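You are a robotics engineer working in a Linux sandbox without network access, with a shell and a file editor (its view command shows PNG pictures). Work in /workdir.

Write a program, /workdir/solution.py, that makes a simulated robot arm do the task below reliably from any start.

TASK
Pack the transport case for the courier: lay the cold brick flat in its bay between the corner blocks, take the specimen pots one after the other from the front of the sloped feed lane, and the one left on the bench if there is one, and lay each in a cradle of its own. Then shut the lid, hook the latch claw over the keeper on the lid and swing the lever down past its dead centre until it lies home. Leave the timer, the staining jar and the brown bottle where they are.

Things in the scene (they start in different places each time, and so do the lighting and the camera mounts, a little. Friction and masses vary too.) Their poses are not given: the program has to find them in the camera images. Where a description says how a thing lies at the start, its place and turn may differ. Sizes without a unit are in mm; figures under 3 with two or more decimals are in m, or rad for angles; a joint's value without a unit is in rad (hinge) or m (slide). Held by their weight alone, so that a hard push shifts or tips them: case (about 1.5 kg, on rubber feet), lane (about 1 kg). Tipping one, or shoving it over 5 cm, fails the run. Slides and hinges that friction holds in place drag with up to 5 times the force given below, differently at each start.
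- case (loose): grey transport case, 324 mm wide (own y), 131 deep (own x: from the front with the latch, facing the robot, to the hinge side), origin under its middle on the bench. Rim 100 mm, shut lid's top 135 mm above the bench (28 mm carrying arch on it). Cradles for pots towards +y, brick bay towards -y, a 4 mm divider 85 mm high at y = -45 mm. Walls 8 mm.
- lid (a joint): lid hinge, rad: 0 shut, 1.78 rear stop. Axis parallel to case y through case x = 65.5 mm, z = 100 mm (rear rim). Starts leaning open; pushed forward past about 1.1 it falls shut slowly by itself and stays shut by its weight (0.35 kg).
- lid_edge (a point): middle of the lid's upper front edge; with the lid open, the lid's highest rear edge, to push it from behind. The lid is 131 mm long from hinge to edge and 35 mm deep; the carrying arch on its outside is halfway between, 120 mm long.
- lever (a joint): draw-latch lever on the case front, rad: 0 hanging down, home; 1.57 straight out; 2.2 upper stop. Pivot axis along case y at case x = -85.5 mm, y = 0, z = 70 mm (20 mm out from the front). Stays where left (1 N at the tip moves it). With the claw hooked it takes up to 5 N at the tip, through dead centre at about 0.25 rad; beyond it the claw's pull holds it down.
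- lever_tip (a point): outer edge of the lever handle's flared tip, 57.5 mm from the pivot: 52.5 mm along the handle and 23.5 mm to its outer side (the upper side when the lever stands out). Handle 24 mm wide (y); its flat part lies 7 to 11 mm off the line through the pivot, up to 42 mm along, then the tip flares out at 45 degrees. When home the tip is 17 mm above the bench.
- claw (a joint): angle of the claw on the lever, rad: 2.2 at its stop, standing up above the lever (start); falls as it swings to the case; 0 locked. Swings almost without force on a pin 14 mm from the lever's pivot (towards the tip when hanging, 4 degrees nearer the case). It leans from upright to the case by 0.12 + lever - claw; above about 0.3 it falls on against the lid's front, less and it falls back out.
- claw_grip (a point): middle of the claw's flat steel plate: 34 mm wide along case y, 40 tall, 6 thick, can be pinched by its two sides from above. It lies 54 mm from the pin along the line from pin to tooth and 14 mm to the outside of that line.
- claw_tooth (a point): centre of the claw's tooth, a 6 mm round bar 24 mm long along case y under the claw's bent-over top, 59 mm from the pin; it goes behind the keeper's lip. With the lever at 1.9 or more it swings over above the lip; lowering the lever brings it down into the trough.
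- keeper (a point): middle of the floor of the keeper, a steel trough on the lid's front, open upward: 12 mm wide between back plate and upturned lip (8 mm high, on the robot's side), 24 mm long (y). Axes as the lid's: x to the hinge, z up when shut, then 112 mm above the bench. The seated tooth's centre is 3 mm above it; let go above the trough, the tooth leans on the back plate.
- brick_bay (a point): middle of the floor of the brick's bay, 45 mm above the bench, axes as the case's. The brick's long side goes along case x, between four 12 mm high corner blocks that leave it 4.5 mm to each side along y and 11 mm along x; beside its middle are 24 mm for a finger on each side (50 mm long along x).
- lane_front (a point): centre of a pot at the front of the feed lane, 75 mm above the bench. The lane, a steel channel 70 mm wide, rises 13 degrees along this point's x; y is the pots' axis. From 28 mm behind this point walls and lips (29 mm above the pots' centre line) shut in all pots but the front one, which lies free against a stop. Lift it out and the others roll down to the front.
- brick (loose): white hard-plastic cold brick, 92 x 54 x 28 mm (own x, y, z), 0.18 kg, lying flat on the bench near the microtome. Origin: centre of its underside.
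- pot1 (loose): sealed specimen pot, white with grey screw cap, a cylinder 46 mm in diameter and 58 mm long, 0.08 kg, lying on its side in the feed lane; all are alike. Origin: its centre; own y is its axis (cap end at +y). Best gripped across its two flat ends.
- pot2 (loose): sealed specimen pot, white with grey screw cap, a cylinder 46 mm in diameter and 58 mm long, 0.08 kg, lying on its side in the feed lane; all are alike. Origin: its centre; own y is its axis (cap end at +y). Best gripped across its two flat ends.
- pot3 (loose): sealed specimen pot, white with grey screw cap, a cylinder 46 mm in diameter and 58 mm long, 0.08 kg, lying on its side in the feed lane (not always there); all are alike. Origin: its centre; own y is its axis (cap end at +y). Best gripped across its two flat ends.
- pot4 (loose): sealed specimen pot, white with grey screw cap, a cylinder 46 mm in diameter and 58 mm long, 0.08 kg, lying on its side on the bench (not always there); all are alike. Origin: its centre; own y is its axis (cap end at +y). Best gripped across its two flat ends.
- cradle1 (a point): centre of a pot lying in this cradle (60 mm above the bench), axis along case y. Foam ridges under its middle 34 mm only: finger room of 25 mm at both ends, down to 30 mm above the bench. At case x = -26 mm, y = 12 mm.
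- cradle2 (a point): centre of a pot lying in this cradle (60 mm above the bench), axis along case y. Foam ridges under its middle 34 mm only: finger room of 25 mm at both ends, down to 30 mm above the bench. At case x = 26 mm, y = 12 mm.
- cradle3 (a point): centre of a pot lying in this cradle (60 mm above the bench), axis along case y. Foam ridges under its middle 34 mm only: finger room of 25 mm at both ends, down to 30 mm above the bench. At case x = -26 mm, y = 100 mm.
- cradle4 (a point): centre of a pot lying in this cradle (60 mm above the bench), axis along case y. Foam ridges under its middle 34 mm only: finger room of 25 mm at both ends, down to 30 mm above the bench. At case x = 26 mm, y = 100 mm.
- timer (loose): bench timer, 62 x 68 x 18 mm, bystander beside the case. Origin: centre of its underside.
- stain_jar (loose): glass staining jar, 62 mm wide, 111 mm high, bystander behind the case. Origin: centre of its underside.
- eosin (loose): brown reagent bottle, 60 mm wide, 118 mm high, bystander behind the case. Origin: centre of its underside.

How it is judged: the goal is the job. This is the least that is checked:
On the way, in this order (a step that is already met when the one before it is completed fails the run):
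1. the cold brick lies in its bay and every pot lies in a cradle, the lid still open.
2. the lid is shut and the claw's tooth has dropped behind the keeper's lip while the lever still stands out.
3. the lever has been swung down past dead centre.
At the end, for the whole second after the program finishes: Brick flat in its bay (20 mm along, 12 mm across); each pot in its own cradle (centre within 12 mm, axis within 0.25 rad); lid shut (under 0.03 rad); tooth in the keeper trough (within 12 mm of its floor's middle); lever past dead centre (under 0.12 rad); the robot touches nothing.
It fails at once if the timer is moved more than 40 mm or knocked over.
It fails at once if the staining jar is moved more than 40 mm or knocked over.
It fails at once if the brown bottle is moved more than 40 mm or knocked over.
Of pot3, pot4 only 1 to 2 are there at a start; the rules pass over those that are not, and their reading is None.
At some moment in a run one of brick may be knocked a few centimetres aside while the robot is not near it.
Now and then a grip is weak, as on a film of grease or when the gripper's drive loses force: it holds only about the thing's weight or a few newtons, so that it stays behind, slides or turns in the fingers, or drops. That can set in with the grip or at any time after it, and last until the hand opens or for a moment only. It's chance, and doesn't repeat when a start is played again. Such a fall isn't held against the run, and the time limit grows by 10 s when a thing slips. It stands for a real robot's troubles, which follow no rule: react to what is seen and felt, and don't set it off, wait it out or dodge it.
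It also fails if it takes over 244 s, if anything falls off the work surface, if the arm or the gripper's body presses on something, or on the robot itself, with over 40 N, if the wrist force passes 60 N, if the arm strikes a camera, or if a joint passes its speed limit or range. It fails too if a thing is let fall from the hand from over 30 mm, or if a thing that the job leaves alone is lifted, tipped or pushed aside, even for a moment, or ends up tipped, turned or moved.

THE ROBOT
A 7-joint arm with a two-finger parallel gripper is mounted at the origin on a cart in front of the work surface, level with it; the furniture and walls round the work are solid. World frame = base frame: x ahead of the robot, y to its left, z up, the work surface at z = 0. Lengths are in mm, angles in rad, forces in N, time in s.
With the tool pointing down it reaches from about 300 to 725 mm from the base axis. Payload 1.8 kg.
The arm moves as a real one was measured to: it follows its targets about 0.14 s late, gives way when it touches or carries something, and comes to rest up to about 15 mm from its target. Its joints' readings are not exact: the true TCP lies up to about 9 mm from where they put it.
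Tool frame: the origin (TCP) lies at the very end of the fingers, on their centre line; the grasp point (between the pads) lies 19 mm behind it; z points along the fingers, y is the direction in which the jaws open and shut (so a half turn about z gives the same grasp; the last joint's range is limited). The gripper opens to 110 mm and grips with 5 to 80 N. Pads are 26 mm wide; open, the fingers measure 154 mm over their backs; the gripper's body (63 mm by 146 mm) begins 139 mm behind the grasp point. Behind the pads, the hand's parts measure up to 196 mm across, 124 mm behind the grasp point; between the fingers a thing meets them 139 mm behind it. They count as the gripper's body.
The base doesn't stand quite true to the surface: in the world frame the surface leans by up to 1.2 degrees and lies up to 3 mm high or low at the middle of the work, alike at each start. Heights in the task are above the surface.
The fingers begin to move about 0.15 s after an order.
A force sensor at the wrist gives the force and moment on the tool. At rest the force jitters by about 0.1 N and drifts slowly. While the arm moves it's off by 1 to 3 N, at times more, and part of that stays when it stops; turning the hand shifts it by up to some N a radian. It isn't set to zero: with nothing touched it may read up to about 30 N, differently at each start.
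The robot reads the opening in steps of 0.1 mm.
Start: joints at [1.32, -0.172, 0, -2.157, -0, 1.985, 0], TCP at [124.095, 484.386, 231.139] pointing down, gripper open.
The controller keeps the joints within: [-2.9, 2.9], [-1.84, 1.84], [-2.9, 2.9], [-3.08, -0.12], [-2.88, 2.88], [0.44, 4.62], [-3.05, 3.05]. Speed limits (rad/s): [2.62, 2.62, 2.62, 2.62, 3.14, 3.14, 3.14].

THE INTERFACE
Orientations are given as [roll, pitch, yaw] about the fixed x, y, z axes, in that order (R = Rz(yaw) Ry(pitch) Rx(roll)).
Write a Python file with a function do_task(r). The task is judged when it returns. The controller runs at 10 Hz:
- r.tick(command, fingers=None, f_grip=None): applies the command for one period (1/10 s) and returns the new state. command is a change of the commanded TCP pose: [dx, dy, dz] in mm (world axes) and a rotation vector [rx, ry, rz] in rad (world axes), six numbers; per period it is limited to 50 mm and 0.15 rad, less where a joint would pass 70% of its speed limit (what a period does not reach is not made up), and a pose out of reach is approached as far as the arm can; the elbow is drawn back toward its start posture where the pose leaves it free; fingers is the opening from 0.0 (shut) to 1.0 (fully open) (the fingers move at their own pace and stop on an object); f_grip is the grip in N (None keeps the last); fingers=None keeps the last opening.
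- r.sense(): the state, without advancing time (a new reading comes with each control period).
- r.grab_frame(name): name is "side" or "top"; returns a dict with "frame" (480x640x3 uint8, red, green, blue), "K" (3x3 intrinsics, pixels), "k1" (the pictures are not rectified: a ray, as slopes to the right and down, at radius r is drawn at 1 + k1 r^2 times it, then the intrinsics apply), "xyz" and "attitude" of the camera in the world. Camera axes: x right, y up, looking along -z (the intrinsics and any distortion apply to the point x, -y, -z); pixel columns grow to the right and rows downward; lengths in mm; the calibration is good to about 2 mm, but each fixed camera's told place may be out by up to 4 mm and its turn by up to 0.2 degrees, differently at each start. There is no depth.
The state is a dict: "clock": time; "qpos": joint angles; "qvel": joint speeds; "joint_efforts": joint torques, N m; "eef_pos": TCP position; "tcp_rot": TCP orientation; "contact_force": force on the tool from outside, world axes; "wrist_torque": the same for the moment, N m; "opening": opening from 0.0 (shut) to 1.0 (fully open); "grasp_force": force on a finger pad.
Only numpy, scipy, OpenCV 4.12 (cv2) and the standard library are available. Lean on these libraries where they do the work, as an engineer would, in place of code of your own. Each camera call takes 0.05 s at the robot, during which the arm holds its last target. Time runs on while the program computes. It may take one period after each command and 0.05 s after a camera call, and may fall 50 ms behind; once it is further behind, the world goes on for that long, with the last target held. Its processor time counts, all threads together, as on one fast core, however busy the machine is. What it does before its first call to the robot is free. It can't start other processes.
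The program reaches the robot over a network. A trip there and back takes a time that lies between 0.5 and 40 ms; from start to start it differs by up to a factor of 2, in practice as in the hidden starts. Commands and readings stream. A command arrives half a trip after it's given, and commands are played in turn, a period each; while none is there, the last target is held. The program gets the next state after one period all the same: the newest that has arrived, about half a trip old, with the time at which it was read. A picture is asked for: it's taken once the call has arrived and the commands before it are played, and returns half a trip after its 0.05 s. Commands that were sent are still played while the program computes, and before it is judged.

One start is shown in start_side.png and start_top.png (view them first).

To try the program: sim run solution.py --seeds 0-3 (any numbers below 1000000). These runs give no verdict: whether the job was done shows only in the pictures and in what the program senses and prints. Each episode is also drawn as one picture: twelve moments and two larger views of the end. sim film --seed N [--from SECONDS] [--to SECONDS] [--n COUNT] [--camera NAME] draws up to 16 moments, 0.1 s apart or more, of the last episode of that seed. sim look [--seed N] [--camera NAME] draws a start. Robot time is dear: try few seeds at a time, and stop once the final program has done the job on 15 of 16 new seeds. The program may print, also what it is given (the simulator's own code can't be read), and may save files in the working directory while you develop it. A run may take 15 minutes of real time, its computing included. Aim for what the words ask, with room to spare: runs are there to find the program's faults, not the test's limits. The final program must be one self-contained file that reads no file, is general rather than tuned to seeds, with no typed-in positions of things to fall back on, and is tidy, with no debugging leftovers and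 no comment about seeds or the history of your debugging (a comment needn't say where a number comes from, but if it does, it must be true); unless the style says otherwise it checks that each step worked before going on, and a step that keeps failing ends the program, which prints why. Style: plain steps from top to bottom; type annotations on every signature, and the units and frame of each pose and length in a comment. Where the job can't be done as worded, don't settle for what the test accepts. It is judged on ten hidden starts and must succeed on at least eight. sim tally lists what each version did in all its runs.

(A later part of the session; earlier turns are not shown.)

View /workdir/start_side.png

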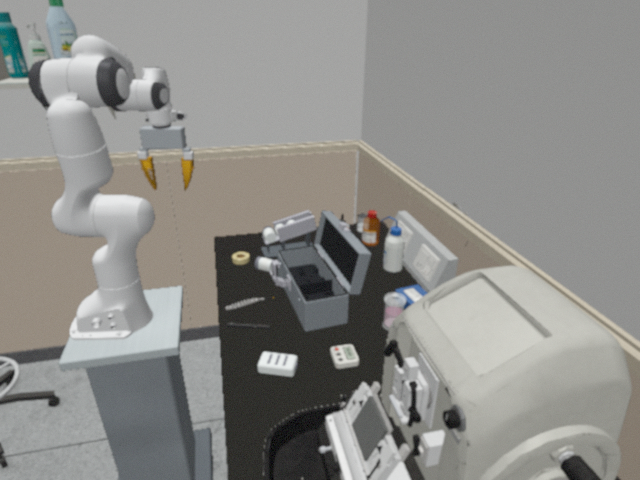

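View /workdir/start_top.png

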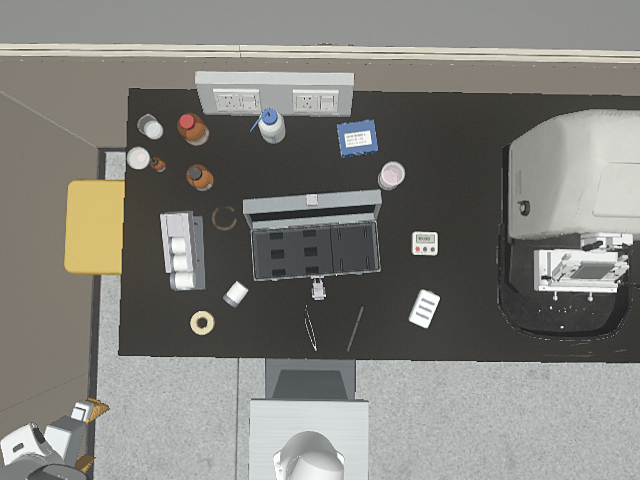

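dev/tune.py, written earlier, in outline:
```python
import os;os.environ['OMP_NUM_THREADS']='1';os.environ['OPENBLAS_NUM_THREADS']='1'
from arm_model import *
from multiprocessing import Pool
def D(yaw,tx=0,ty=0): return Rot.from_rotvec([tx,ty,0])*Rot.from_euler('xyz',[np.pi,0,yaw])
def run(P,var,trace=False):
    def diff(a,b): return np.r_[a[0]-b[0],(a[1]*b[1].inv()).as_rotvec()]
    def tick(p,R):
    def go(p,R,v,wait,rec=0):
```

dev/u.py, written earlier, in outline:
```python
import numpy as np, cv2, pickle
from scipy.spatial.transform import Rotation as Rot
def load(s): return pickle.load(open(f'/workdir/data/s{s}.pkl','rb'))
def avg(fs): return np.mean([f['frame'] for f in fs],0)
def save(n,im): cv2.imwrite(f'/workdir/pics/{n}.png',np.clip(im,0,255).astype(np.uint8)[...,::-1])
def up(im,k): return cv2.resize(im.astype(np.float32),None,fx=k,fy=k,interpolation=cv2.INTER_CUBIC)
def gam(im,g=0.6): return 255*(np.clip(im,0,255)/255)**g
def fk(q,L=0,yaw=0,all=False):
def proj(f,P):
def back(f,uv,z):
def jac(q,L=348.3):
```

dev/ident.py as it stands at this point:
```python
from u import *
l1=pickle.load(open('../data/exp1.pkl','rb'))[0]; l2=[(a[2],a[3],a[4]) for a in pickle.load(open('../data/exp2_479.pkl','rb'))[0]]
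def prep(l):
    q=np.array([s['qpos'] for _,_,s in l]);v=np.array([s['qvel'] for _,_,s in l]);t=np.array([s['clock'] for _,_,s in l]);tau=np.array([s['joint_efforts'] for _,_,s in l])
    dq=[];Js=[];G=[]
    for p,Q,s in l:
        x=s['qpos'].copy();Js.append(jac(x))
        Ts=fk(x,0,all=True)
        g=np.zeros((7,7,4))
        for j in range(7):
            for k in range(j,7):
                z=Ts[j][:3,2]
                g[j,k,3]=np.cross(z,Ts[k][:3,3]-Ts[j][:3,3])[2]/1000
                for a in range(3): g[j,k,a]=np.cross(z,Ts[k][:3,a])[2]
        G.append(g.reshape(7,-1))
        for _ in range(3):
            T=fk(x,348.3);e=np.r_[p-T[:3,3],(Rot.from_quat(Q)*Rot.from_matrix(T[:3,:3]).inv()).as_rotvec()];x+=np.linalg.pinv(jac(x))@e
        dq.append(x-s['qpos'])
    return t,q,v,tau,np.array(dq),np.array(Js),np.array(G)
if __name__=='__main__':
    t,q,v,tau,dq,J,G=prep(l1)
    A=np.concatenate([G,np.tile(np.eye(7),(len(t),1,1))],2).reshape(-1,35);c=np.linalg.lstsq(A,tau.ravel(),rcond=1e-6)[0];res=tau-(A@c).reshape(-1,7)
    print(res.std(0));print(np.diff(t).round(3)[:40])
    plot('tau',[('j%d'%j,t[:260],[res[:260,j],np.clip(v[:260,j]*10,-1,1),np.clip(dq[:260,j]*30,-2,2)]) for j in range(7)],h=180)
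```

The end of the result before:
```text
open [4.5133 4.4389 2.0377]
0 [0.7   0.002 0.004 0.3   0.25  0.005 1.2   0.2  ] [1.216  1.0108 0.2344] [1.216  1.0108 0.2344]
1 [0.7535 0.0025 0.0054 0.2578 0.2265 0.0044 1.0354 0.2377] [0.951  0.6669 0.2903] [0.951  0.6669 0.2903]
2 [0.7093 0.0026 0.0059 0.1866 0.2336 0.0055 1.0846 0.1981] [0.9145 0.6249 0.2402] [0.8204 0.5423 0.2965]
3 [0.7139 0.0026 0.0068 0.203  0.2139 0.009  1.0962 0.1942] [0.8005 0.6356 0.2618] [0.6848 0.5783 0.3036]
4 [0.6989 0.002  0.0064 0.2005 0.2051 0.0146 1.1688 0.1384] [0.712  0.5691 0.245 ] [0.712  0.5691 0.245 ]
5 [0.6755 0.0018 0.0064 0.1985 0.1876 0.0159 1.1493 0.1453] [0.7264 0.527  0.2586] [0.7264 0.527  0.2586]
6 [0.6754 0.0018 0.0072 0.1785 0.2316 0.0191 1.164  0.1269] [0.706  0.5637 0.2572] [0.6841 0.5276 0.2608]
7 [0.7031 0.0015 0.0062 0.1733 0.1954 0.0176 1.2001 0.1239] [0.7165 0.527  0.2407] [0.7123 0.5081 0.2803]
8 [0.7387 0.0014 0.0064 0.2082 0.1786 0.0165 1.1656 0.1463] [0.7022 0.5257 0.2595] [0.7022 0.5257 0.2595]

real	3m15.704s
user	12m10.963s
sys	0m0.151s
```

```bash
cd /workdir/dev; cat > t2.py <<'E'
from tune import *
np.set_printoptions(suppress=True,precision=3)
Ps=[[.7,.0015,.0065,.2,.2,.017,1.2,.14],[.7,.0015,.0065,0,.2,1,1,0],[.7,.0015,.005,0,.2,1,1.2,0],[.7,.0015,.005,0,.2,1,1.5,0],[.7,.0015,.005,0,.2,1,1,.2],[.7,.0015,.005,0,.15,1,1,.3],[.7,.0015,.0065,.2,.2,1,1,.2],[.7,.0015,.0065,0,.2,1,1,.4]]
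with Pool(4) as p:
    for P,c in zip(Ps,p.map(cost,Ps)): print(P,c)
E
python3 t2.py
cat > cal.py <<'E'
from u import *
from scipy.optimize import least_squares
from scipy.ndimage import map_coordinates, gaussian_filter1d
import time
np.set_printoptions(suppress=True,precision=2,linewidth=170)
PROF=np.array([(0,1.3),(10,7.3),(20,12.8),(30,17.6),(40,21.9),(55,27.2),(72,31.8)])
def finger(sh=(0,0,0)):
    return np.array([(sx*(13+sh[0]),sy*(t+sh[1]),-d+sh[2]) for d,t in PROF for sx in(-1,1) for sy in(-1,1)])
def cam(f,c):
    g=dict(f);g['xyz']=f['xyz']+c[:3];g['attitude']=(Rot.from_rotvec(c[3:6])*Rot.from_euler('xyz',f['attitude'])).as_euler('xyz');return g
SIG=np.r_[[.005]*7,[2.5]*3,[.002]*3,[2.5]*3,[.002]*3,1,1,2,2,2]
def pts(x,sh,name):
    x=x*SIG;T=fk(sh['s']['qpos']+x[:7],348.3);f=cam(sh[name],x[7:13] if name=='top' else x[13:19])
    return proj(f,(finger(x[19:22])+[x[22],x[23],0])@T[:3,:3].T+T[:3,3])
def assoc(x,sh,name,rng):
    P=pts(x,sh,name);V=finger();h=cv2.convexHull(P.astype(np.float32),returnPoints=False).ravel();c=P[h].mean(0)
    im=sh[name]['frame'].astype(np.float32);im=im[...,0]-im[...,2];rows=[]
    for i,j in zip(h,np.roll(h,-1)):
        if V[i,2]<-70 and V[j,2]<-70: continue
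        L=np.linalg.norm(P[j]-P[i]);n=np.array([P[j,1]-P[i,1],P[i,0]-P[j,0]])/L;n*=np.sign(n@(P[i]-c))
        k=int(round(L))
        for t in (np.arange(k)+.5)/max(k,1):
            p=P[i]+t*(P[j]-P[i]);s=np.arange(-rng-2,rng+2.01,.25);pr=map_coordinates(im,(p+s[:,None]*n).T[::-1],order=1,mode='nearest')
            g=-gaussian_filter1d(pr,2.5,order=1)[8:-8];a=g.argmax()
            if 0<a<len(g)-1 and g[a]>2:
                d=s[8+a]+.25*.5*(g[a-1]-g[a+1])/(g[a-1]-2*g[a]+g[a+1]);rows.append((i,j,t,*n,n@p+d))
    return np.array(rows).reshape(-1,6)
def res1(x,sh,name,A):
    P=pts(x,sh,name);p=P[A[:,0].astype(int)]*(1-A[:,2:3])+P[A[:,1].astype(int)]*A[:,2:3];return (p*A[:,3:5]).sum(1)-A[:,5]
def solve(V,x=None,rngs=(6,3,2,2)):
    x=np.zeros(len(SIG)) if x is None else x
    for rng in rngs:
        As=[assoc(x,sh,n,rng) for sh,n in V]
        def f(x):
            r=np.concatenate([res1(x,sh,n,A) for (sh,n),A in zip(V,As)]);r=np.sign(r)*np.sqrt(np.log1p((r/(.2*rng))**2))*.2*rng
            return np.r_[r/.8,x]
        x=least_squares(f,x,max_nfev=8).x
    return x,As
def report(x,V):
    for sh,n in V:
        A=assoc(x,sh,n,2);r=res1(x,sh,n,A);m=abs(r)<1.2
        if m.sum()<5: print(n,'few');continue
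        d=np.linalg.lstsq(A[m,3:5],r[m],rcond=None)[0];print(n,sh['s']['eef_pos'].round(),len(A),m.sum(),'shift px',d,'mean',r[m].mean().round(2),'sd',r[m].std().round(2))
if __name__=='__main__':
    shots=pickle.load(open('../data/exp2_479.pkl','rb'))[1][1:]
    V=[(sh,n) for sh in shots for n in('top','side') if n=='side' or Rot.from_euler('xyz',sh['s']['tcp_rot']).as_matrix()[2,2]>-.95]
    x,As=solve(V);p=x*SIG;print(p[:7]*1000,p[7:10],p[10:13]*1000,p[13:16],p[16:19]*1000,p[19:]);report(x,V)
    ims=[]
    for sh,n in V:
        P=pts(x,sh,n);c=np.round(P.mean(0));im=up(cv2.getRectSubPix(sh[n]['frame'],(51,51),tuple(c)),5).clip(0,255).astype(np.uint8)
        cv2.polylines(im,[cv2.convexHull((((P-c+25.5)*5-.5)*16).astype(np.int32))],True,(255,0,0),1,cv2.LINE_AA,4);ims.append(im)
    ims+=[ims[0]*0]*(-len(ims)%8);save('cal',np.vstack([np.hstack(ims[i:i+8]) for i in range(0,len(ims),8)]))
E
time python3 cal.py
```

View /workdir/pics/cal.png

```text
[0.7, 0.0015, 0.0065, 0.2, 0.2, 0.017, 1.2, 0.14] [0.706 0.525 0.24 ]
[0.7, 0.0015, 0.0065, 0, 0.2, 1, 1, 0] [0.846 1.511 0.312]
[0.7, 0.0015, 0.005, 0, 0.2, 1, 1.2, 0] [0.825 0.669 0.261]
[0.7, 0.0015, 0.005, 0, 0.2, 1, 1.5, 0] [0.893 1.233 0.198]
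[0.7, 0.0015, 0.005, 0, 0.2, 1, 1, 0.2] [0.801 0.787 0.274]
[0.7, 0.0015, 0.005, 0, 0.15, 1, 1, 0.3] [0.839 0.62  0.273]
[0.7, 0.0015, 0.0065, 0.2, 0.2, 1, 1, 0.2] [0.688 0.72  0.252]
[0.7, 0.0015, 0.0065, 0, 0.2, 1, 1, 0.4] [0.809 0.634 0.287]
[-2.81  1.03  0.22 -4.14  0.81 -3.32  0.14] [-1.69  0.42  1.86] [-0.88  0.76  1.9 ] [-0.02  3.36 -1.3 ] [-2.91  1.16 -2.22] [-0.64  0.84  0.65 -0.28 -0.06]
top [408. 434. 201.] 60 60 shift px [ 0.04 -0.18] mean 0.09 sd 0.26
side [408. 434. 201.] 48 39 shift px [0.39 0.63] mean 0.59 sd 0.23
top [414. 325. 177.] 58 52 shift px [-0.   0.2] mean -0.12 sd 0.2
side [414. 325. 177.] 45 42 shift px [0.29 0.57] mean 0.56 sd 0.35
top [399. 199. 170.] 39 39 shift px [-0.14 -0.  ] mean 0.02 sd 0.18
side [399. 199. 170.] 46 46 shift px [-0.08  0.23] mean 0.48 sd 0.4
side [407. 203.  86.] 45 45 shift px [-0.11 -0.46] mean 0.02 sd 0.41
top [517.  50. 188.] 42 42 shift px [-0.05 -0.03] mean 0.02 sd 0.12
side [517.  50. 188.] 53 53 shift px [-0.19 -0.04] mean -0.01 sd 0.34
side [534.  48. 191.] 53 53 shift px [0.3  0.16] mean 0.11 sd 0.49
side [543.  81. 131.] 49 49 shift px [-0.05 -0.88] mean -0.21 sd 0.4
top [514. -95. 200.] 42 42 shift px [-0.09  0.04] mean -0.02 sd 0.13
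side [514. -95. 200.] 55 55 shift px [-0.31 -0.24] mean -0.28 sd 0.28
top [ 398. -128.  152.] 39 39 shift px [ 0.04 -0.06] mean 0.04 sd 0.1
side [ 398. -128.  152.] 55 55 shift px [-0.19 -0.54] mean -0.21 sd 0.38
top [ 445. -280.  116.] 42 42 shift px [ 0.21 -0.21] mean 0.16 sd 0.3
side [ 445. -280.  116.] 59 59 shift px [-0.05 -0.2 ] mean -0.27 sd 0.29
side [ 442. -273.   87.] 59 59 shift px [-0.05  0.34] mean -0.13 sd 0.35
top [ 400. -176.  125.] 46 46 shift px [ 0.41 -0.09] mean -0.24 sd 0.15
side [ 400. -176.  125.] 38 38 shift px [-0.23 -0.29] mean -0.16 sd 0.31
top [ 380. -102.   98.] 36 36 shift px [ 0.19 -0.31] mean 0.07 sd 0.26
side [ 380. -102.   98.] 60 59 shift px [0.04 0.34] mean 0.22 sd 0.29
top [ 604. -299.  220.] 41 41 shift px [-0.12  0.18] mean -0.14 sd 0.16
side [ 604. -299.  220.] 59 59 shift px [ 0.13 -0.07] mean 0.07 sd 0.36
top [649.   2. 318.] 42 42 shift px [-0.06 -0.04] mean 0.02 sd 0.22
side [649.   2. 318.] 55 55 shift px [0.26 0.51] mean 0.65 sd 0.22
top [604. 304. 279.] 42 42 shift px [-0.1   0.16] mean -0.09 sd 0.26
side [604. 304. 279.] 39 39 shift px [0.3  0.03] mean 0.61 sd 0.33
top [399. 203. 200.] 59 59 shift px [-0.06  0.05] mean -0.07 sd 0.35
side [399. 203. 200.] 49 33 shift px [-0.31  0.9 ] mean 0.32 sd 0.44

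real	0m5.928s
user	0m14.778s
sys	0m0.104s
```

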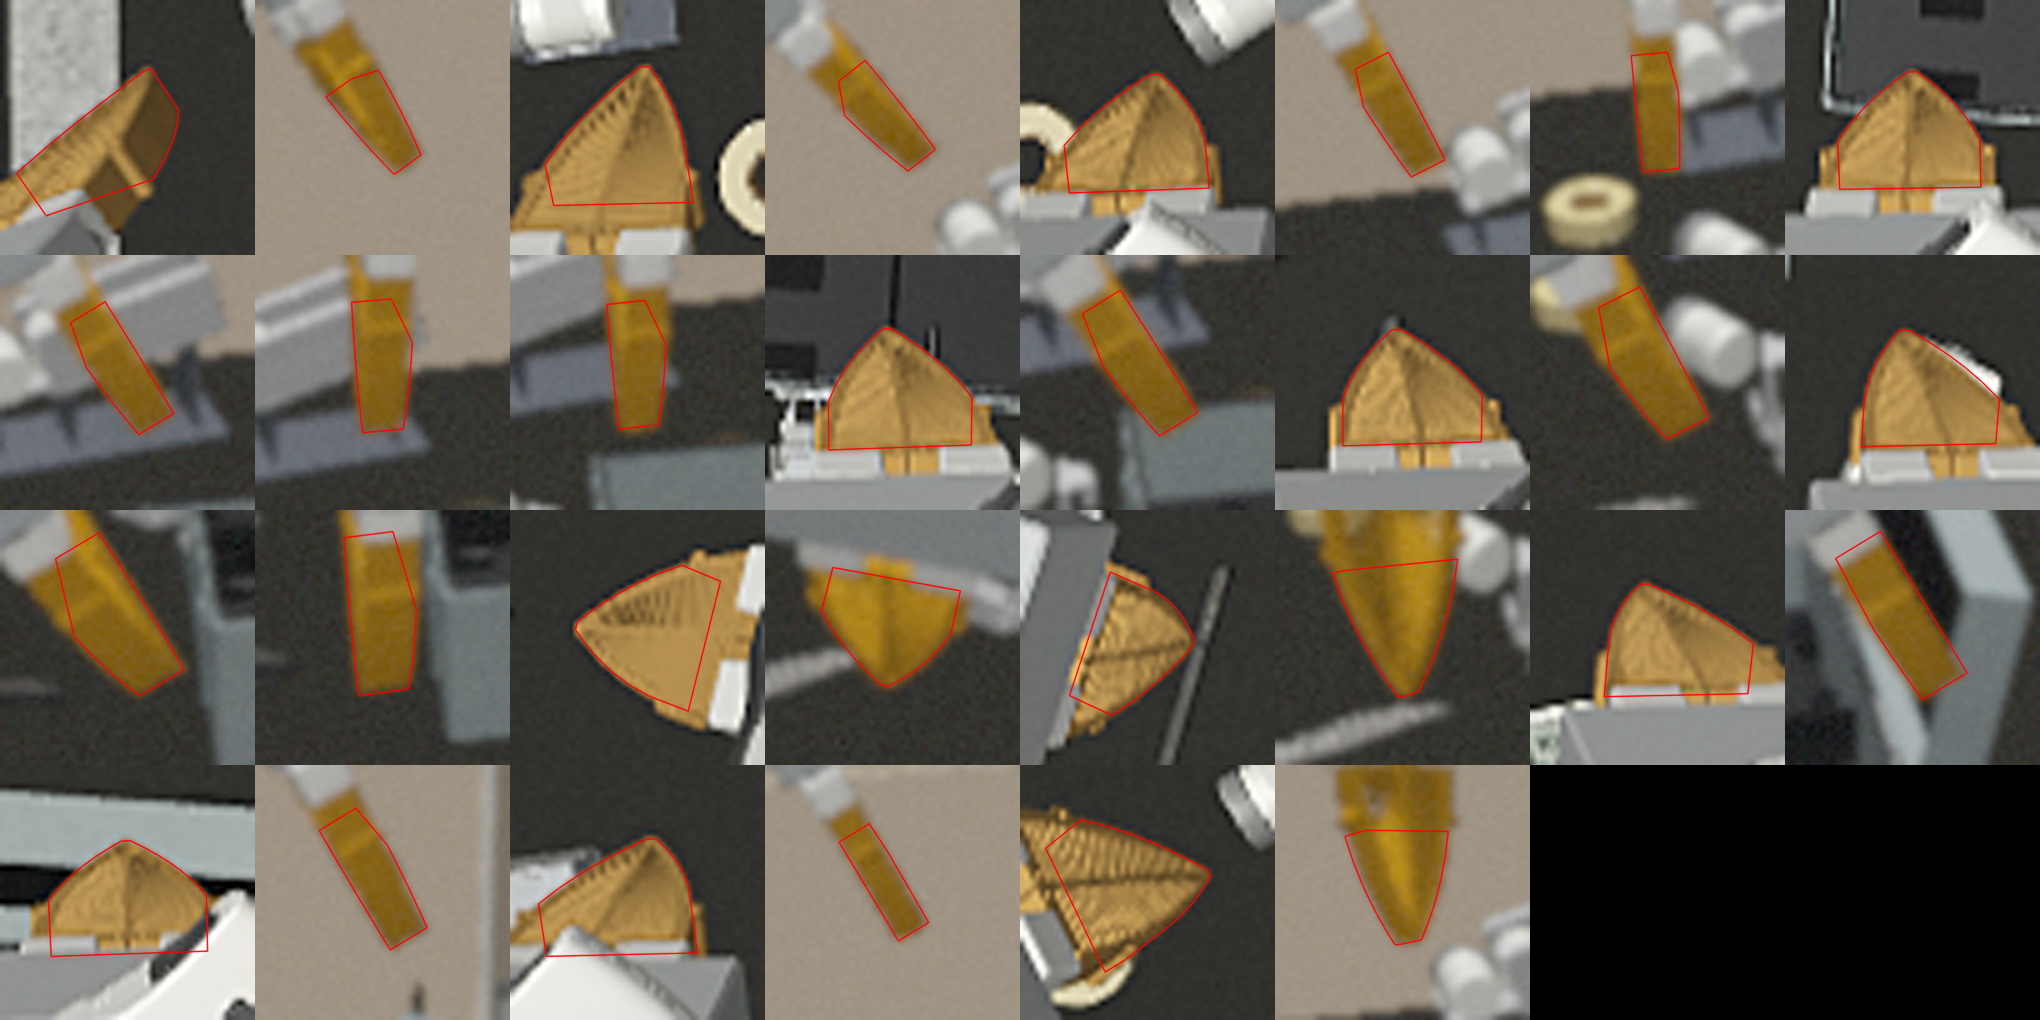

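```bash
cd /workdir/dev; sed -i "s|im=sh\[name\]\['frame'\].astype(np.float32);im=im|im=255*(sh[name]['frame'].astype(np.float32)/255)**2.2;im=im|; s|g\[a\]>2:|g[a]>1:|" cal.py; python3 cal.py
```

```text
[-2.7   3.33 -0.98 -3.14  1.96 -4.08  1.18] [-1.36  0.15  0.87] [-1.19  0.79  1.12] [ 0.33 -0.4   1.16] [-3.22  0.75 -0.89] [-0.61  0.51  0.43 -0.07  0.15]
top [408. 434. 201.] 59 59 shift px [-0.01 -0.11] mean 0.05 sd 0.25
side [408. 434. 201.] 44 40 shift px [0.38 0.56] mean 0.39 sd 0.26
top [414. 325. 177.] 57 51 shift px [0.01 0.16] mean -0.09 sd 0.22
side [414. 325. 177.] 45 45 shift px [0.43 0.57] mean 0.36 sd 0.31
top [399. 199. 170.] 32 31 shift px [-0.22 -0.05] mean 0.01 sd 0.26
side [399. 199. 170.] 44 43 shift px [-0.45 -0.61] mean 0.09 sd 0.42
side [407. 203.  86.] 44 44 shift px [ 0.02 -0.19] mean -0.12 sd 0.13
top [517.  50. 188.] 41 41 shift px [ 0.01 -0.04] mean 0.02 sd 0.13
side [517.  50. 188.] 53 53 shift px [-0.28 -0.1 ] mean -0.21 sd 0.19
side [534.  48. 191.] 53 53 shift px [0.52 0.04] mean -0.1 sd 0.51
side [543.  81. 131.] 49 49 shift px [ 0.11 -0.38] mean -0.12 sd 0.27
top [514. -95. 200.] 42 41 shift px [-0.    0.04] mean -0.04 sd 0.15
side [514. -95. 200.] 55 55 shift px [-0.5  -0.36] mean -0.31 sd 0.2
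top [ 398. -128.  152.] 36 35 shift px [ 0.03 -0.09] mean 0.06 sd 0.19
side [ 398. -128.  152.] 55 55 shift px [ 0.01 -0.32] mean -0.06 sd 0.29
top [ 445. -280.  116.] 41 41 shift px [0.14 0.11] mean -0.08 sd 0.2
side [ 445. -280.  116.] 59 59 shift px [0.17 0.03] mean -0.03 sd 0.29
side [ 442. -273.   87.] 59 59 shift px [-0.28  0.59] mean 0.14 sd 0.4
top [ 400. -176.  125.] 45 45 shift px [ 0.17 -0.11] mean -0.09 sd 0.15
side [ 400. -176.  125.] 37 37 shift px [-0.38  0.08] mean 0.16 sd 0.43
top [ 380. -102.   98.] 34 26 shift px [ 0.47 -0.05] mean 0.35 sd 0.45
side [ 380. -102.   98.] 40 37 shift px [0.2  0.44] mean 0.16 sd 0.23
top [ 604. -299.  220.] 41 41 shift px [-0.14  0.01] mean -0.02 sd 0.17
side [ 604. -299.  220.] 60 60 shift px [ 0.06 -0.15] mean -0.08 sd 0.21
top [649.   2. 318.] 41 40 shift px [-0.14  0.07] mean -0.05 sd 0.17
side [649.   2. 318.] 52 52 shift px [0.3  0.81] mean 0.42 sd 0.28
top [604. 304. 279.] 40 38 shift px [-0.08  0.16] mean -0.1 sd 0.22
side [604. 304. 279.] 37 37 shift px [0.31 0.03] mean 0.33 sd 0.3
top [399. 203. 200.] 48 34 shift px [-0.14 -0.14] mean -0.08 sd 0.45
side [399. 203. 200.] 49 49 shift px [-0.38  0.59] mean 0.28 sd 0.43
```

```bash
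cd /workdir/dev; python3 - <<'E'
from u import *
ims=[];im2=[]
for s in (0,2,4,8,9):
    d=load(s);f=d['top'][0]
    x,y=np.meshgrid(np.arange(720,380,-.4),np.arange(520,280,-.6),indexing='ij')
    y=np.tile(np.linspace(0,-160,400),(850,1))+{0:450,2:490,4:520,8:430,9:510}[s]
    uv=proj(f,np.stack([x,y,x*0+100],-1)).astype(np.float32)
    ims.append(cv2.remap(avg(d['top']).astype(np.float32),uv[...,0],uv[...,1],cv2.INTER_CUBIC))
    c=proj(d['side'][0],[530,y[0,200],70]);im2.append(up(cv2.getRectSubPix(avg(d['side']).astype(np.float32),(66,56),tuple(c)),400/66))
save('lane',np.vstack([np.hstack(ims),np.hstack(im2)]))
E
```

View /workdir/pics/lane.png

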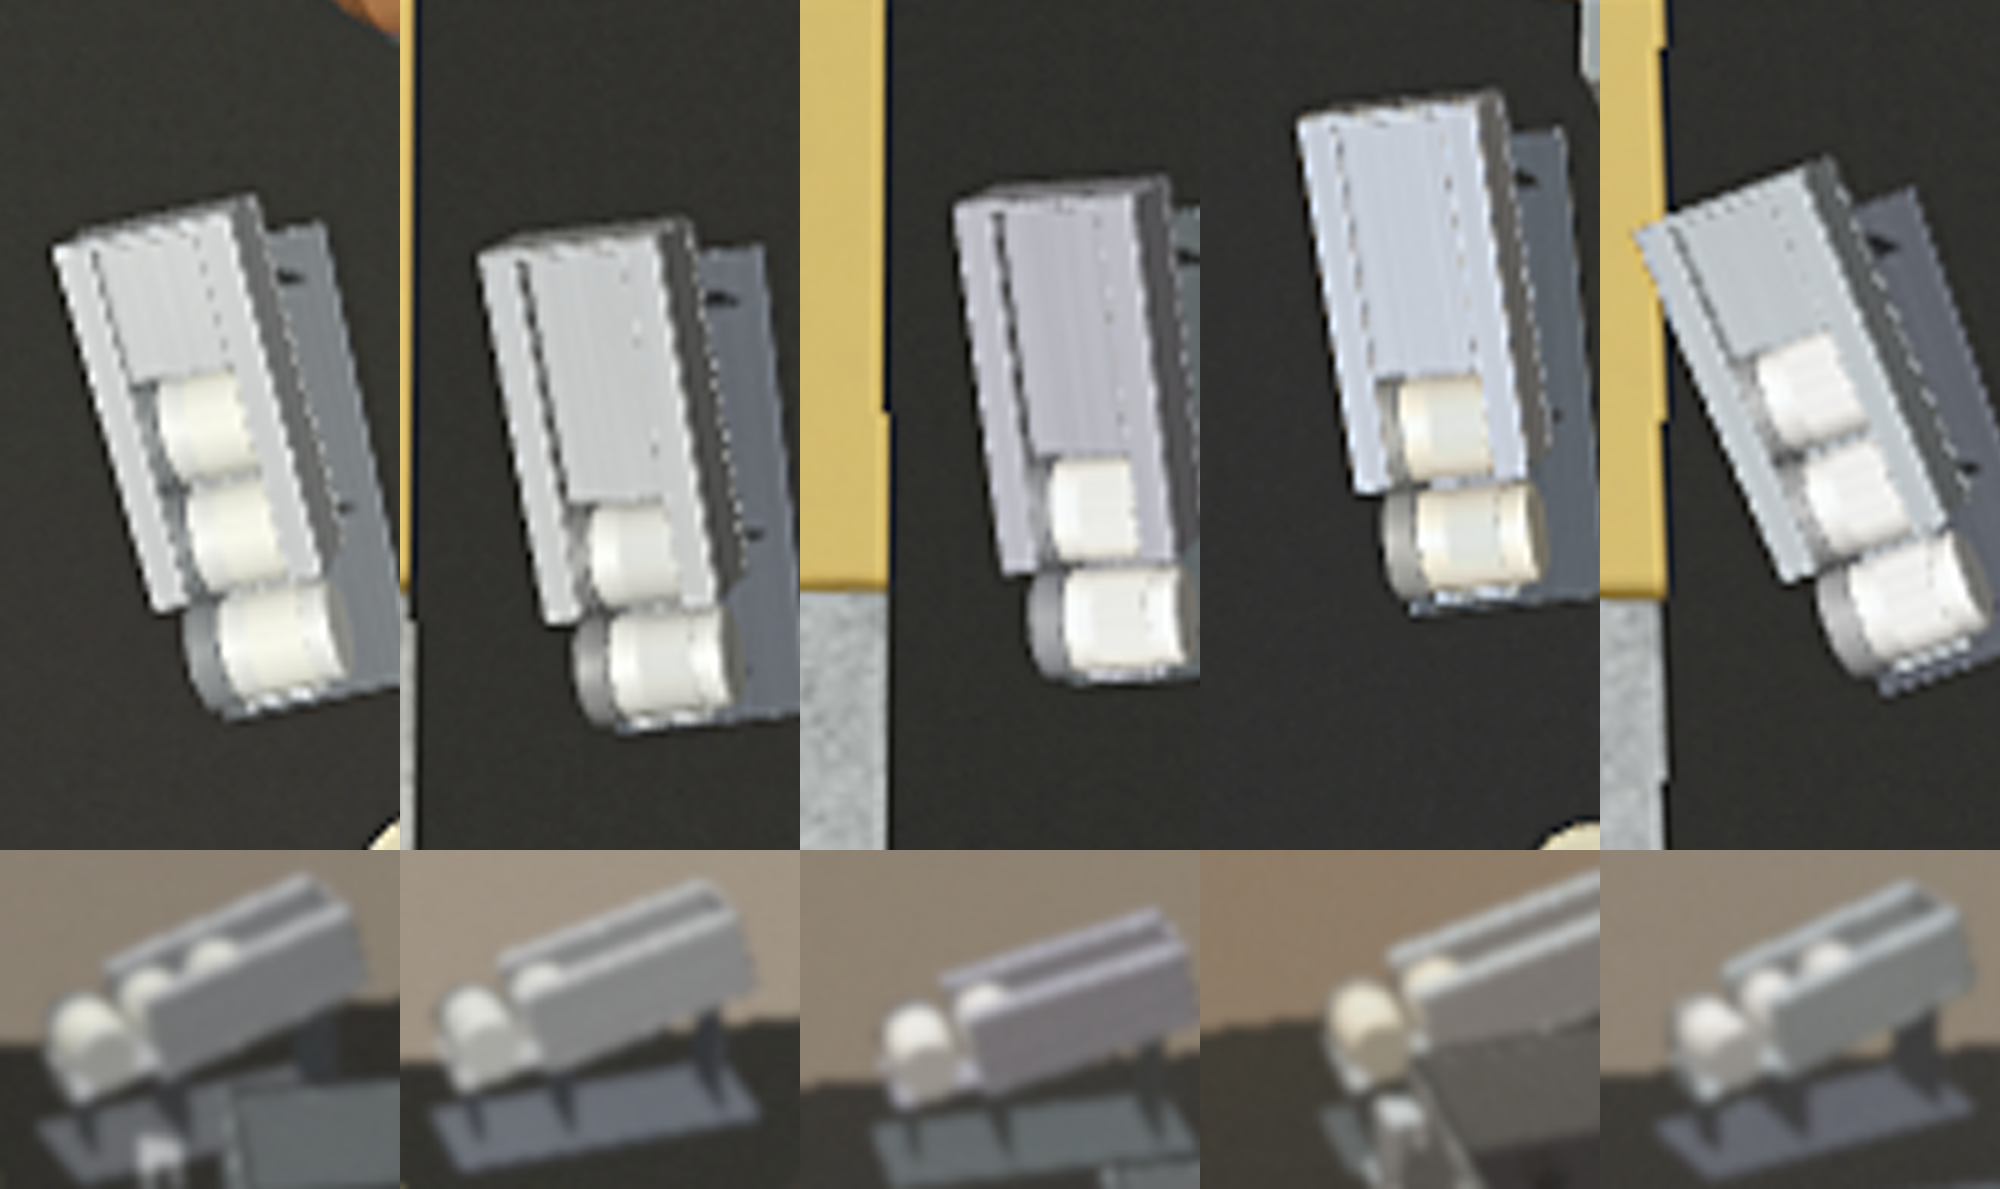

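```bash
cd /workdir/dev; cat > v.py <<'E'
import numpy as np, cv2, itertools
from scipy.spatial.transform import Rotation as Rot
from scipy.optimize import least_squares
from scipy.ndimage import map_coordinates, gaussian_filter1d
def pose(xyz=(0,0,0),rot=(0,0,0)):
    T=np.eye(4);T[:3,:3]=cv2.Rodrigues(np.array(rot,float))[0];T[:3,3]=xyz;return T
def put(T,P): return np.asarray(P,float)@T[:3,:3].T+T[:3,3]
def box(x,y,z): return np.array(list(itertools.product(x,y,z)),float)
class View:
    def __init__(s,shots):
        f=shots[0];s.rgb=np.mean([g['frame'] for g in shots],0,dtype=np.float32)/255
        s.grey=s.rgb.mean(2);s.lin=(s.rgb**2.2).mean(2);s.K=f['K'];s.k1=f['k1'];s.pose=pose(f['xyz'],Rot.from_euler('xyz',f['attitude']).as_rotvec())
    def project(s,P,T=None):
        T=s.pose if T is None else T
        c=(P-T[:3,3])@T[:3,:3];xy=c[...,:2]/c[...,2:]*[-1,1]
        return xy*(1+s.k1*(xy**2).sum(-1,keepdims=True))*s.K[[0,1],[0,1]]+s.K[:2,2]
def sample(im,px): return map_coordinates(im,[px[...,1],px[...,0]],order=1,mode='nearest')
def find_edges(im,P,covers,reach,least):
    h=cv2.convexHull(P.astype(np.float32),returnPoints=False).ravel();g=np.roll(h,-1)
    L=np.linalg.norm(P[g]-P[h],axis=1);cum=np.r_[0,np.cumsum(L)];s=np.arange(.5,cum[-1],1.);k=np.searchsorted(cum,s)-1
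    t=((s-cum[k])/L[k])[:,None];E=np.eye(len(P));W=E[h[k]]*(1-t)+E[g[k]]*t
    d=(P[g]-P[h])[k]/L[k,None];n=d[:,::-1]*[1,-1];p=W@P
    keep=np.ones(len(p),bool)
    for c in covers:
        H=cv2.convexHull(c.astype(np.float32));keep&=[cv2.pointPolygonTest(H,tuple(a),False)<0 for a in p+1.5*n]
    W,n,p=W[keep],n[keep],p[keep]
    o=np.arange(-reach-2,reach+2.1,.25);G=-gaussian_filter1d(sample(im,p[:,None]+o[:,None]*n[:,None]),2.5,order=1,axis=1)[:,8:-8]*4
    a=G.argmax(1);b=np.clip(a,1,G.shape[1]-2);i=np.arange(len(a));l,m,r=G[i,b-1],G[i,b],G[i,b+1]
    ok=(a==b)&(m>least);sh=o[8+b]+.125*(l-r)/np.minimum(l-2*m+r,-1e-9)
    return W[ok],n[ok],((p*n).sum(1)+sh)[ok],len(p)
def fit(images,outl,x0,sig,reaches=(4,2.5,1.5,1.5),least=.004,dbg=False):
    """images: list of (key,img or None)"""
    x0=np.array(x0,float);sig=np.array(sig,float);u=np.zeros(len(x0))
    for reach in reaches:
        Ps=outl(x0+u*sig)
        F=[(i,)+find_edges(im,Ps[i],[Ps[j] for j,(k2,_) in enumerate(images) if j!=i and k2==k],reach,least) for i,(k,im) in enumerate(images) if im is not None]
        def miss(u):
            Ps=outl(x0+u*sig);return np.concatenate([((W@Ps[i])*n).sum(1)-d for i,W,n,d,_ in F])
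        def res(u):
            r=miss(u);c=reach/4;return np.r_[c*np.arcsinh(r/c)/np.sqrt(1+np.abs(r)/c*.3)/.7,u]
        u=least_squares(res,u,max_nfev=5,diff_step=None).x
    r=miss(u)
    if dbg: return x0+u*sig,np.sum(abs(r)<.8)/sum(f[-1] for f in F),F
    return x0+u*sig,np.sum(abs(r)<.8)/sum(f[-1] for f in F)
def search(view,sw,centres,yaws,blur):
    im=cv2.GaussianBlur(view.grey,(0,0),blur);want=sw[:,3]-sw[:,3].mean();want/=np.linalg.norm(want);S=[]
    for yaw in yaws:
        px=view.project(centres[:,None]+put(pose(rot=(0,0,yaw)),sw[:,:3])).astype(np.float32)
        g=cv2.remap(im,px,None,cv2.INTER_LINEAR,borderMode=cv2.BORDER_REPLICATE);g-=g.mean(1,keepdims=True);S.append(g@want/(np.linalg.norm(g,axis=1)+.05))
    S=np.array(S);i,j=np.unravel_index(S.argmax(),S.shape);return centres[j],yaws[i],S[i,j]
def lid_pose(a): return pose((65.5,0,100),(0,a,0))
def patch(P,v): return np.c_[P,np.full(len(P),v)]
ys=np.linspace(-150,150,9)
CASE_SW=np.vstack([patch(put(lid_pose(1.78),box([-131],ys,[8,27])),.7),patch(put(lid_pose(1.78),box([-70],ys[1:-1],[27])),.1),patch(box([150],ys,[220]),.2),
  patch(box([-45,0,45],ys[1:-1],[45]),.33),patch(box([-80],ys[abs(ys)>30],[100]),.2),patch(box([-45,0,45],[-176,176],[100]),.2),patch(box([100,120],[-176,176],[225]),.2),patch(box([-45,0,45],[-157,157],[100]),.45)])
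SL=pose((0,0,75),(0,-np.radians(13),0))
LANE_SW=np.vstack([patch(put(SL,box(np.linspace(40,170,6),[-26,0,26],[30])),.8),patch(put(SL,box([-12,0,12],[-18,-5,8],[20])),.9),patch(put(SL,box(np.linspace(0,170,6),[52],[30])),.2),
  patch(box([-48],[-30,-15,0,15,30],[40]),.2),patch(put(SL,box([200],[-30,-15,0,15,30],[0])),.2),patch(box(np.linspace(0,170,6),[-55],[0]),.2),patch(box(np.linspace(0,170,6),[-32],[0]),.45)])
def locate(view,sw,yaws):
    c,y,s=search(view,sw,box(np.arange(300,720,10),np.arange(-450,520,10),[0]),yaws,2.5)
    return search(view,sw,c+box(np.arange(-10,11,2),np.arange(-10,11,2),[0]),y+np.arange(-.12,.121,.02),1.5)
def cyl(y0,y1,r=23):
    a=np.linspace(0,2*np.pi,24,endpoint=False);return np.array([(r*np.cos(t),y,r*np.sin(t)) for y in(y0,y1) for t in a])
E
cat > m1.py <<'E'
from v import *
from u import load,save,up
import time
np.set_printoptions(suppress=True,precision=2,linewidth=170)
def draw(view,Ps,c,size,k):
    c=np.round(c);im=up(cv2.getRectSubPix(view.rgb*255,size,tuple(c)),k).clip(0,255).astype(np.uint8)
    for P in Ps: cv2.polylines(im,[cv2.convexHull((((P-c+np.array(size)/2)*k-.5)*16).astype(np.int32))],True,(255,0,0),1,cv2.LINE_AA,4)
    return im
if __name__=='__main__':
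  rows=[];X=[];Y=[]
  for s in range(10):
    d=load(s);top,side=View(d['top']),View(d['side']);t=time.time()
    c,y,sc=locate(top,CASE_SW,np.arange(-.6,.61,.1));l,ly,ls=locate(top,LANE_SW,np.arange(-.6,.61,.1));t1=time.time()-t
    def oc(x):
        T=pose(x[:3],(x[3],x[4],0))@pose(rot=(0,0,x[5]));B=box([-65.5-x[7],65.5+x[7]],[-162-x[8],162+x[8]],[x[9],100]);L=put(lid_pose(x[6]),box([-131,0],[-162-x[8],162+x[8]],[0,35]))
        return [v.project(put(T,P)) for v in(top,side) for P in(B,L)]
    x,q=fit([(v,v.lin) for v in(top,top,side,side)],oc,[*c,0,0,y,1.78,0,0,0],[10,10,6,.02,.02,.05,.1,3,3,3]);X.append(x)
    print(s,round(t1,2),c,round(sc,2),x[:3],x[3:7]*100,x[7:],round(q,2))
    def ol(x):
        T=pose(x[:3],(0,0,x[3]));B=put(SL,box([28,x[4]],[-x[5],x[5]],[x[6],x[7]]));Pl=box(x[8:10],[-x[10],x[10]],[0,3]);Po=put(SL,cyl(-29,29)+[0,x[11],0])
        return [v.project(put(T,P)) for v in(top,side) for P in(B,Pl,Po)]
    z,q=fit([(v,v.lin) for v in[top]*3+[side]*3],ol,[*l,ly,180,37,-26,31,-30,180,42,0],[10,10,6,.05,10,4,4,4,10,10,5,3]);Y.append(z)
    print('   lane',l,round(ls,2),z,round(q,2))
    if s in(0,4,8,9):
        a,b=oc(x),ol(z);rows.append(np.hstack([draw(top,a[:2],a[0].mean(0)-[0,15],(161,111),4),draw(side,a[2:],a[2].mean(0)+[15,-15],(101,111),4),draw(top,b[:3],b[1].mean(0),(81,111),4),draw(side,b[3:],b[3].mean(0),(81,111),4)]))
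  print(np.mean(X,0)*[1,1,1,100,100,1,1,1,1,1],np.std(X,0)*[1,1,1,100,100,1,1,1,1,1]);print(np.median(Y,0),np.std(Y,0))
  save('m1',np.vstack(rows))
E
python3 m1.py
```

View /workdir/pics/m1.png

```text
0 0.84 [556.  42.   0.] 0.82 [562.32  39.48  -1.89] [ -1.77  -2.06 -12.16 182.57] [-1.14  0.42  1.48] 0.81
   lane [464. 346.   0.] 0.97 [463.95 346.71   2.04   0.21 170.81  34.77 -26.41  30.04 -27.14 171.82  41.21  -0.21] 0.75
1 0.6 [582.  56.   0.] 0.85 [595.18  58.19  -8.24] [ -0.22  -0.66  10.65 174.39] [2.67 0.54 3.55] 0.71
   lane [466. 344.   0.] 0.97 [464.72 346.23  -5.13   0.02 175.81  34.99 -28.77  27.68 -26.44 174.25  41.76  -0.32] 0.73
2 0.82 [552. -68.   0.] 0.82 [561.83 -64.14  -0.34] [  0.06  -1.58  -9.97 178.98] [-0.85 -3.49  0.14] 0.85
   lane [456. 390.   0.] 0.97 [457.39 389.62   7.3    0.11 166.52  34.53 -26.81  30.43 -29.   169.49  40.52  -0.23] 0.79
3 0.86 [572.  26.   0.] 0.82 [580.84  20.76  -2.49] [ -1.03   0.23   1.94 175.8 ] [-0.36 -0.03  2.89] 0.85
   lane [458. 330.   0.] 0.97 [456.85 330.32  -2.61  -0.06 175.2   34.78 -27.65  28.57 -26.79 172.96  41.28  -0.05] 0.75
4 0.8 [588.  20.   0.] 0.86 [598.43  13.98  -5.08] [ -0.22   0.75 -10.48 172.98] [1.1  0.05 1.11] 0.75
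   lane [472. 400.   0.] 0.97 [473.08 400.29  -2.75   0.06 168.32  34.86 -27.77  29.29 -27.19 172.79  41.05  -0.05] 0.79
5 0.91 [594.  34.   0.] 0.86 [601.98  27.05   1.23] [ -0.79  -2.29  -5.62 178.89] [-2.11 -0.66  1.9 ] 0.84
   lane [456. 410.   0.] 0.97 [456.68 409.56   4.58  -0.01 168.11  34.68 -26.99  30.11 -25.81 171.66  40.75   0.21] 0.78
6 0.85 [576. -58.   0.] 0.75 [586.27 -64.03   4.2 ] [ -0.98   0.21  -2.74 173.36] [-0.05 -0.8   1.75] 0.75
   lane [502. 320.   0.] 0.97 [498.23 319.83   7.2    0.13 174.44  35.27 -29.17  26.31 -21.57 174.63  41.12  -0.38] 0.79
7 0.88 [556.  40.   0.] 0.81 [563.95  36.02   1.53] [ -1.27  -1.35  -6.55 179.04] [-1.49 -0.47  1.77] 0.88
   lane [436. 366.   0.] 0.96 [436.73 364.84   4.11   0.21 169.71  34.8  -26.83  29.08 -25.82 173.11  41.52  -0.76] 0.73
8 0.87 [580.  88.   0.] 0.86 [589.48  84.21   1.72] [ -0.15   0.02   7.   174.3 ] [-1.22 -0.3   1.05] 0.79
   lane [506. 328.   0.] 0.97 [502.62 326.83   1.95   0.1  176.36  35.46 -26.36  27.59 -21.4  175.85  40.97   0.03] 0.7
9 0.83 [556. -36.   0.] 0.82 [557.86 -40.08   0.16] [ -1.44  -1.8    6.29 185.93] [-1.18 -0.01  0.88] 0.63
   lane [478. 396.   0.] 0.9 [482.29 392.47   4.44   0.34 172.76  34.84 -24.72  31.44 -28.86 170.4   41.22   0.24] 0.73
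[579.81  11.14  -0.92  -0.78  -0.85  -0.02   1.78  -0.46  -0.48   1.65] [16.04 48.24  3.46  0.59  1.04  0.08  0.04  1.34  1.08  0.94]
[464.33 355.77   3.07   0.11 171.79  34.82 -26.91  29.18 -26.61 172.88  41.16  -0.13] [19.23 31.5   4.08  0.11  3.39  0.26  1.21  1.47  2.48  1.84  0.34  0.28]
```

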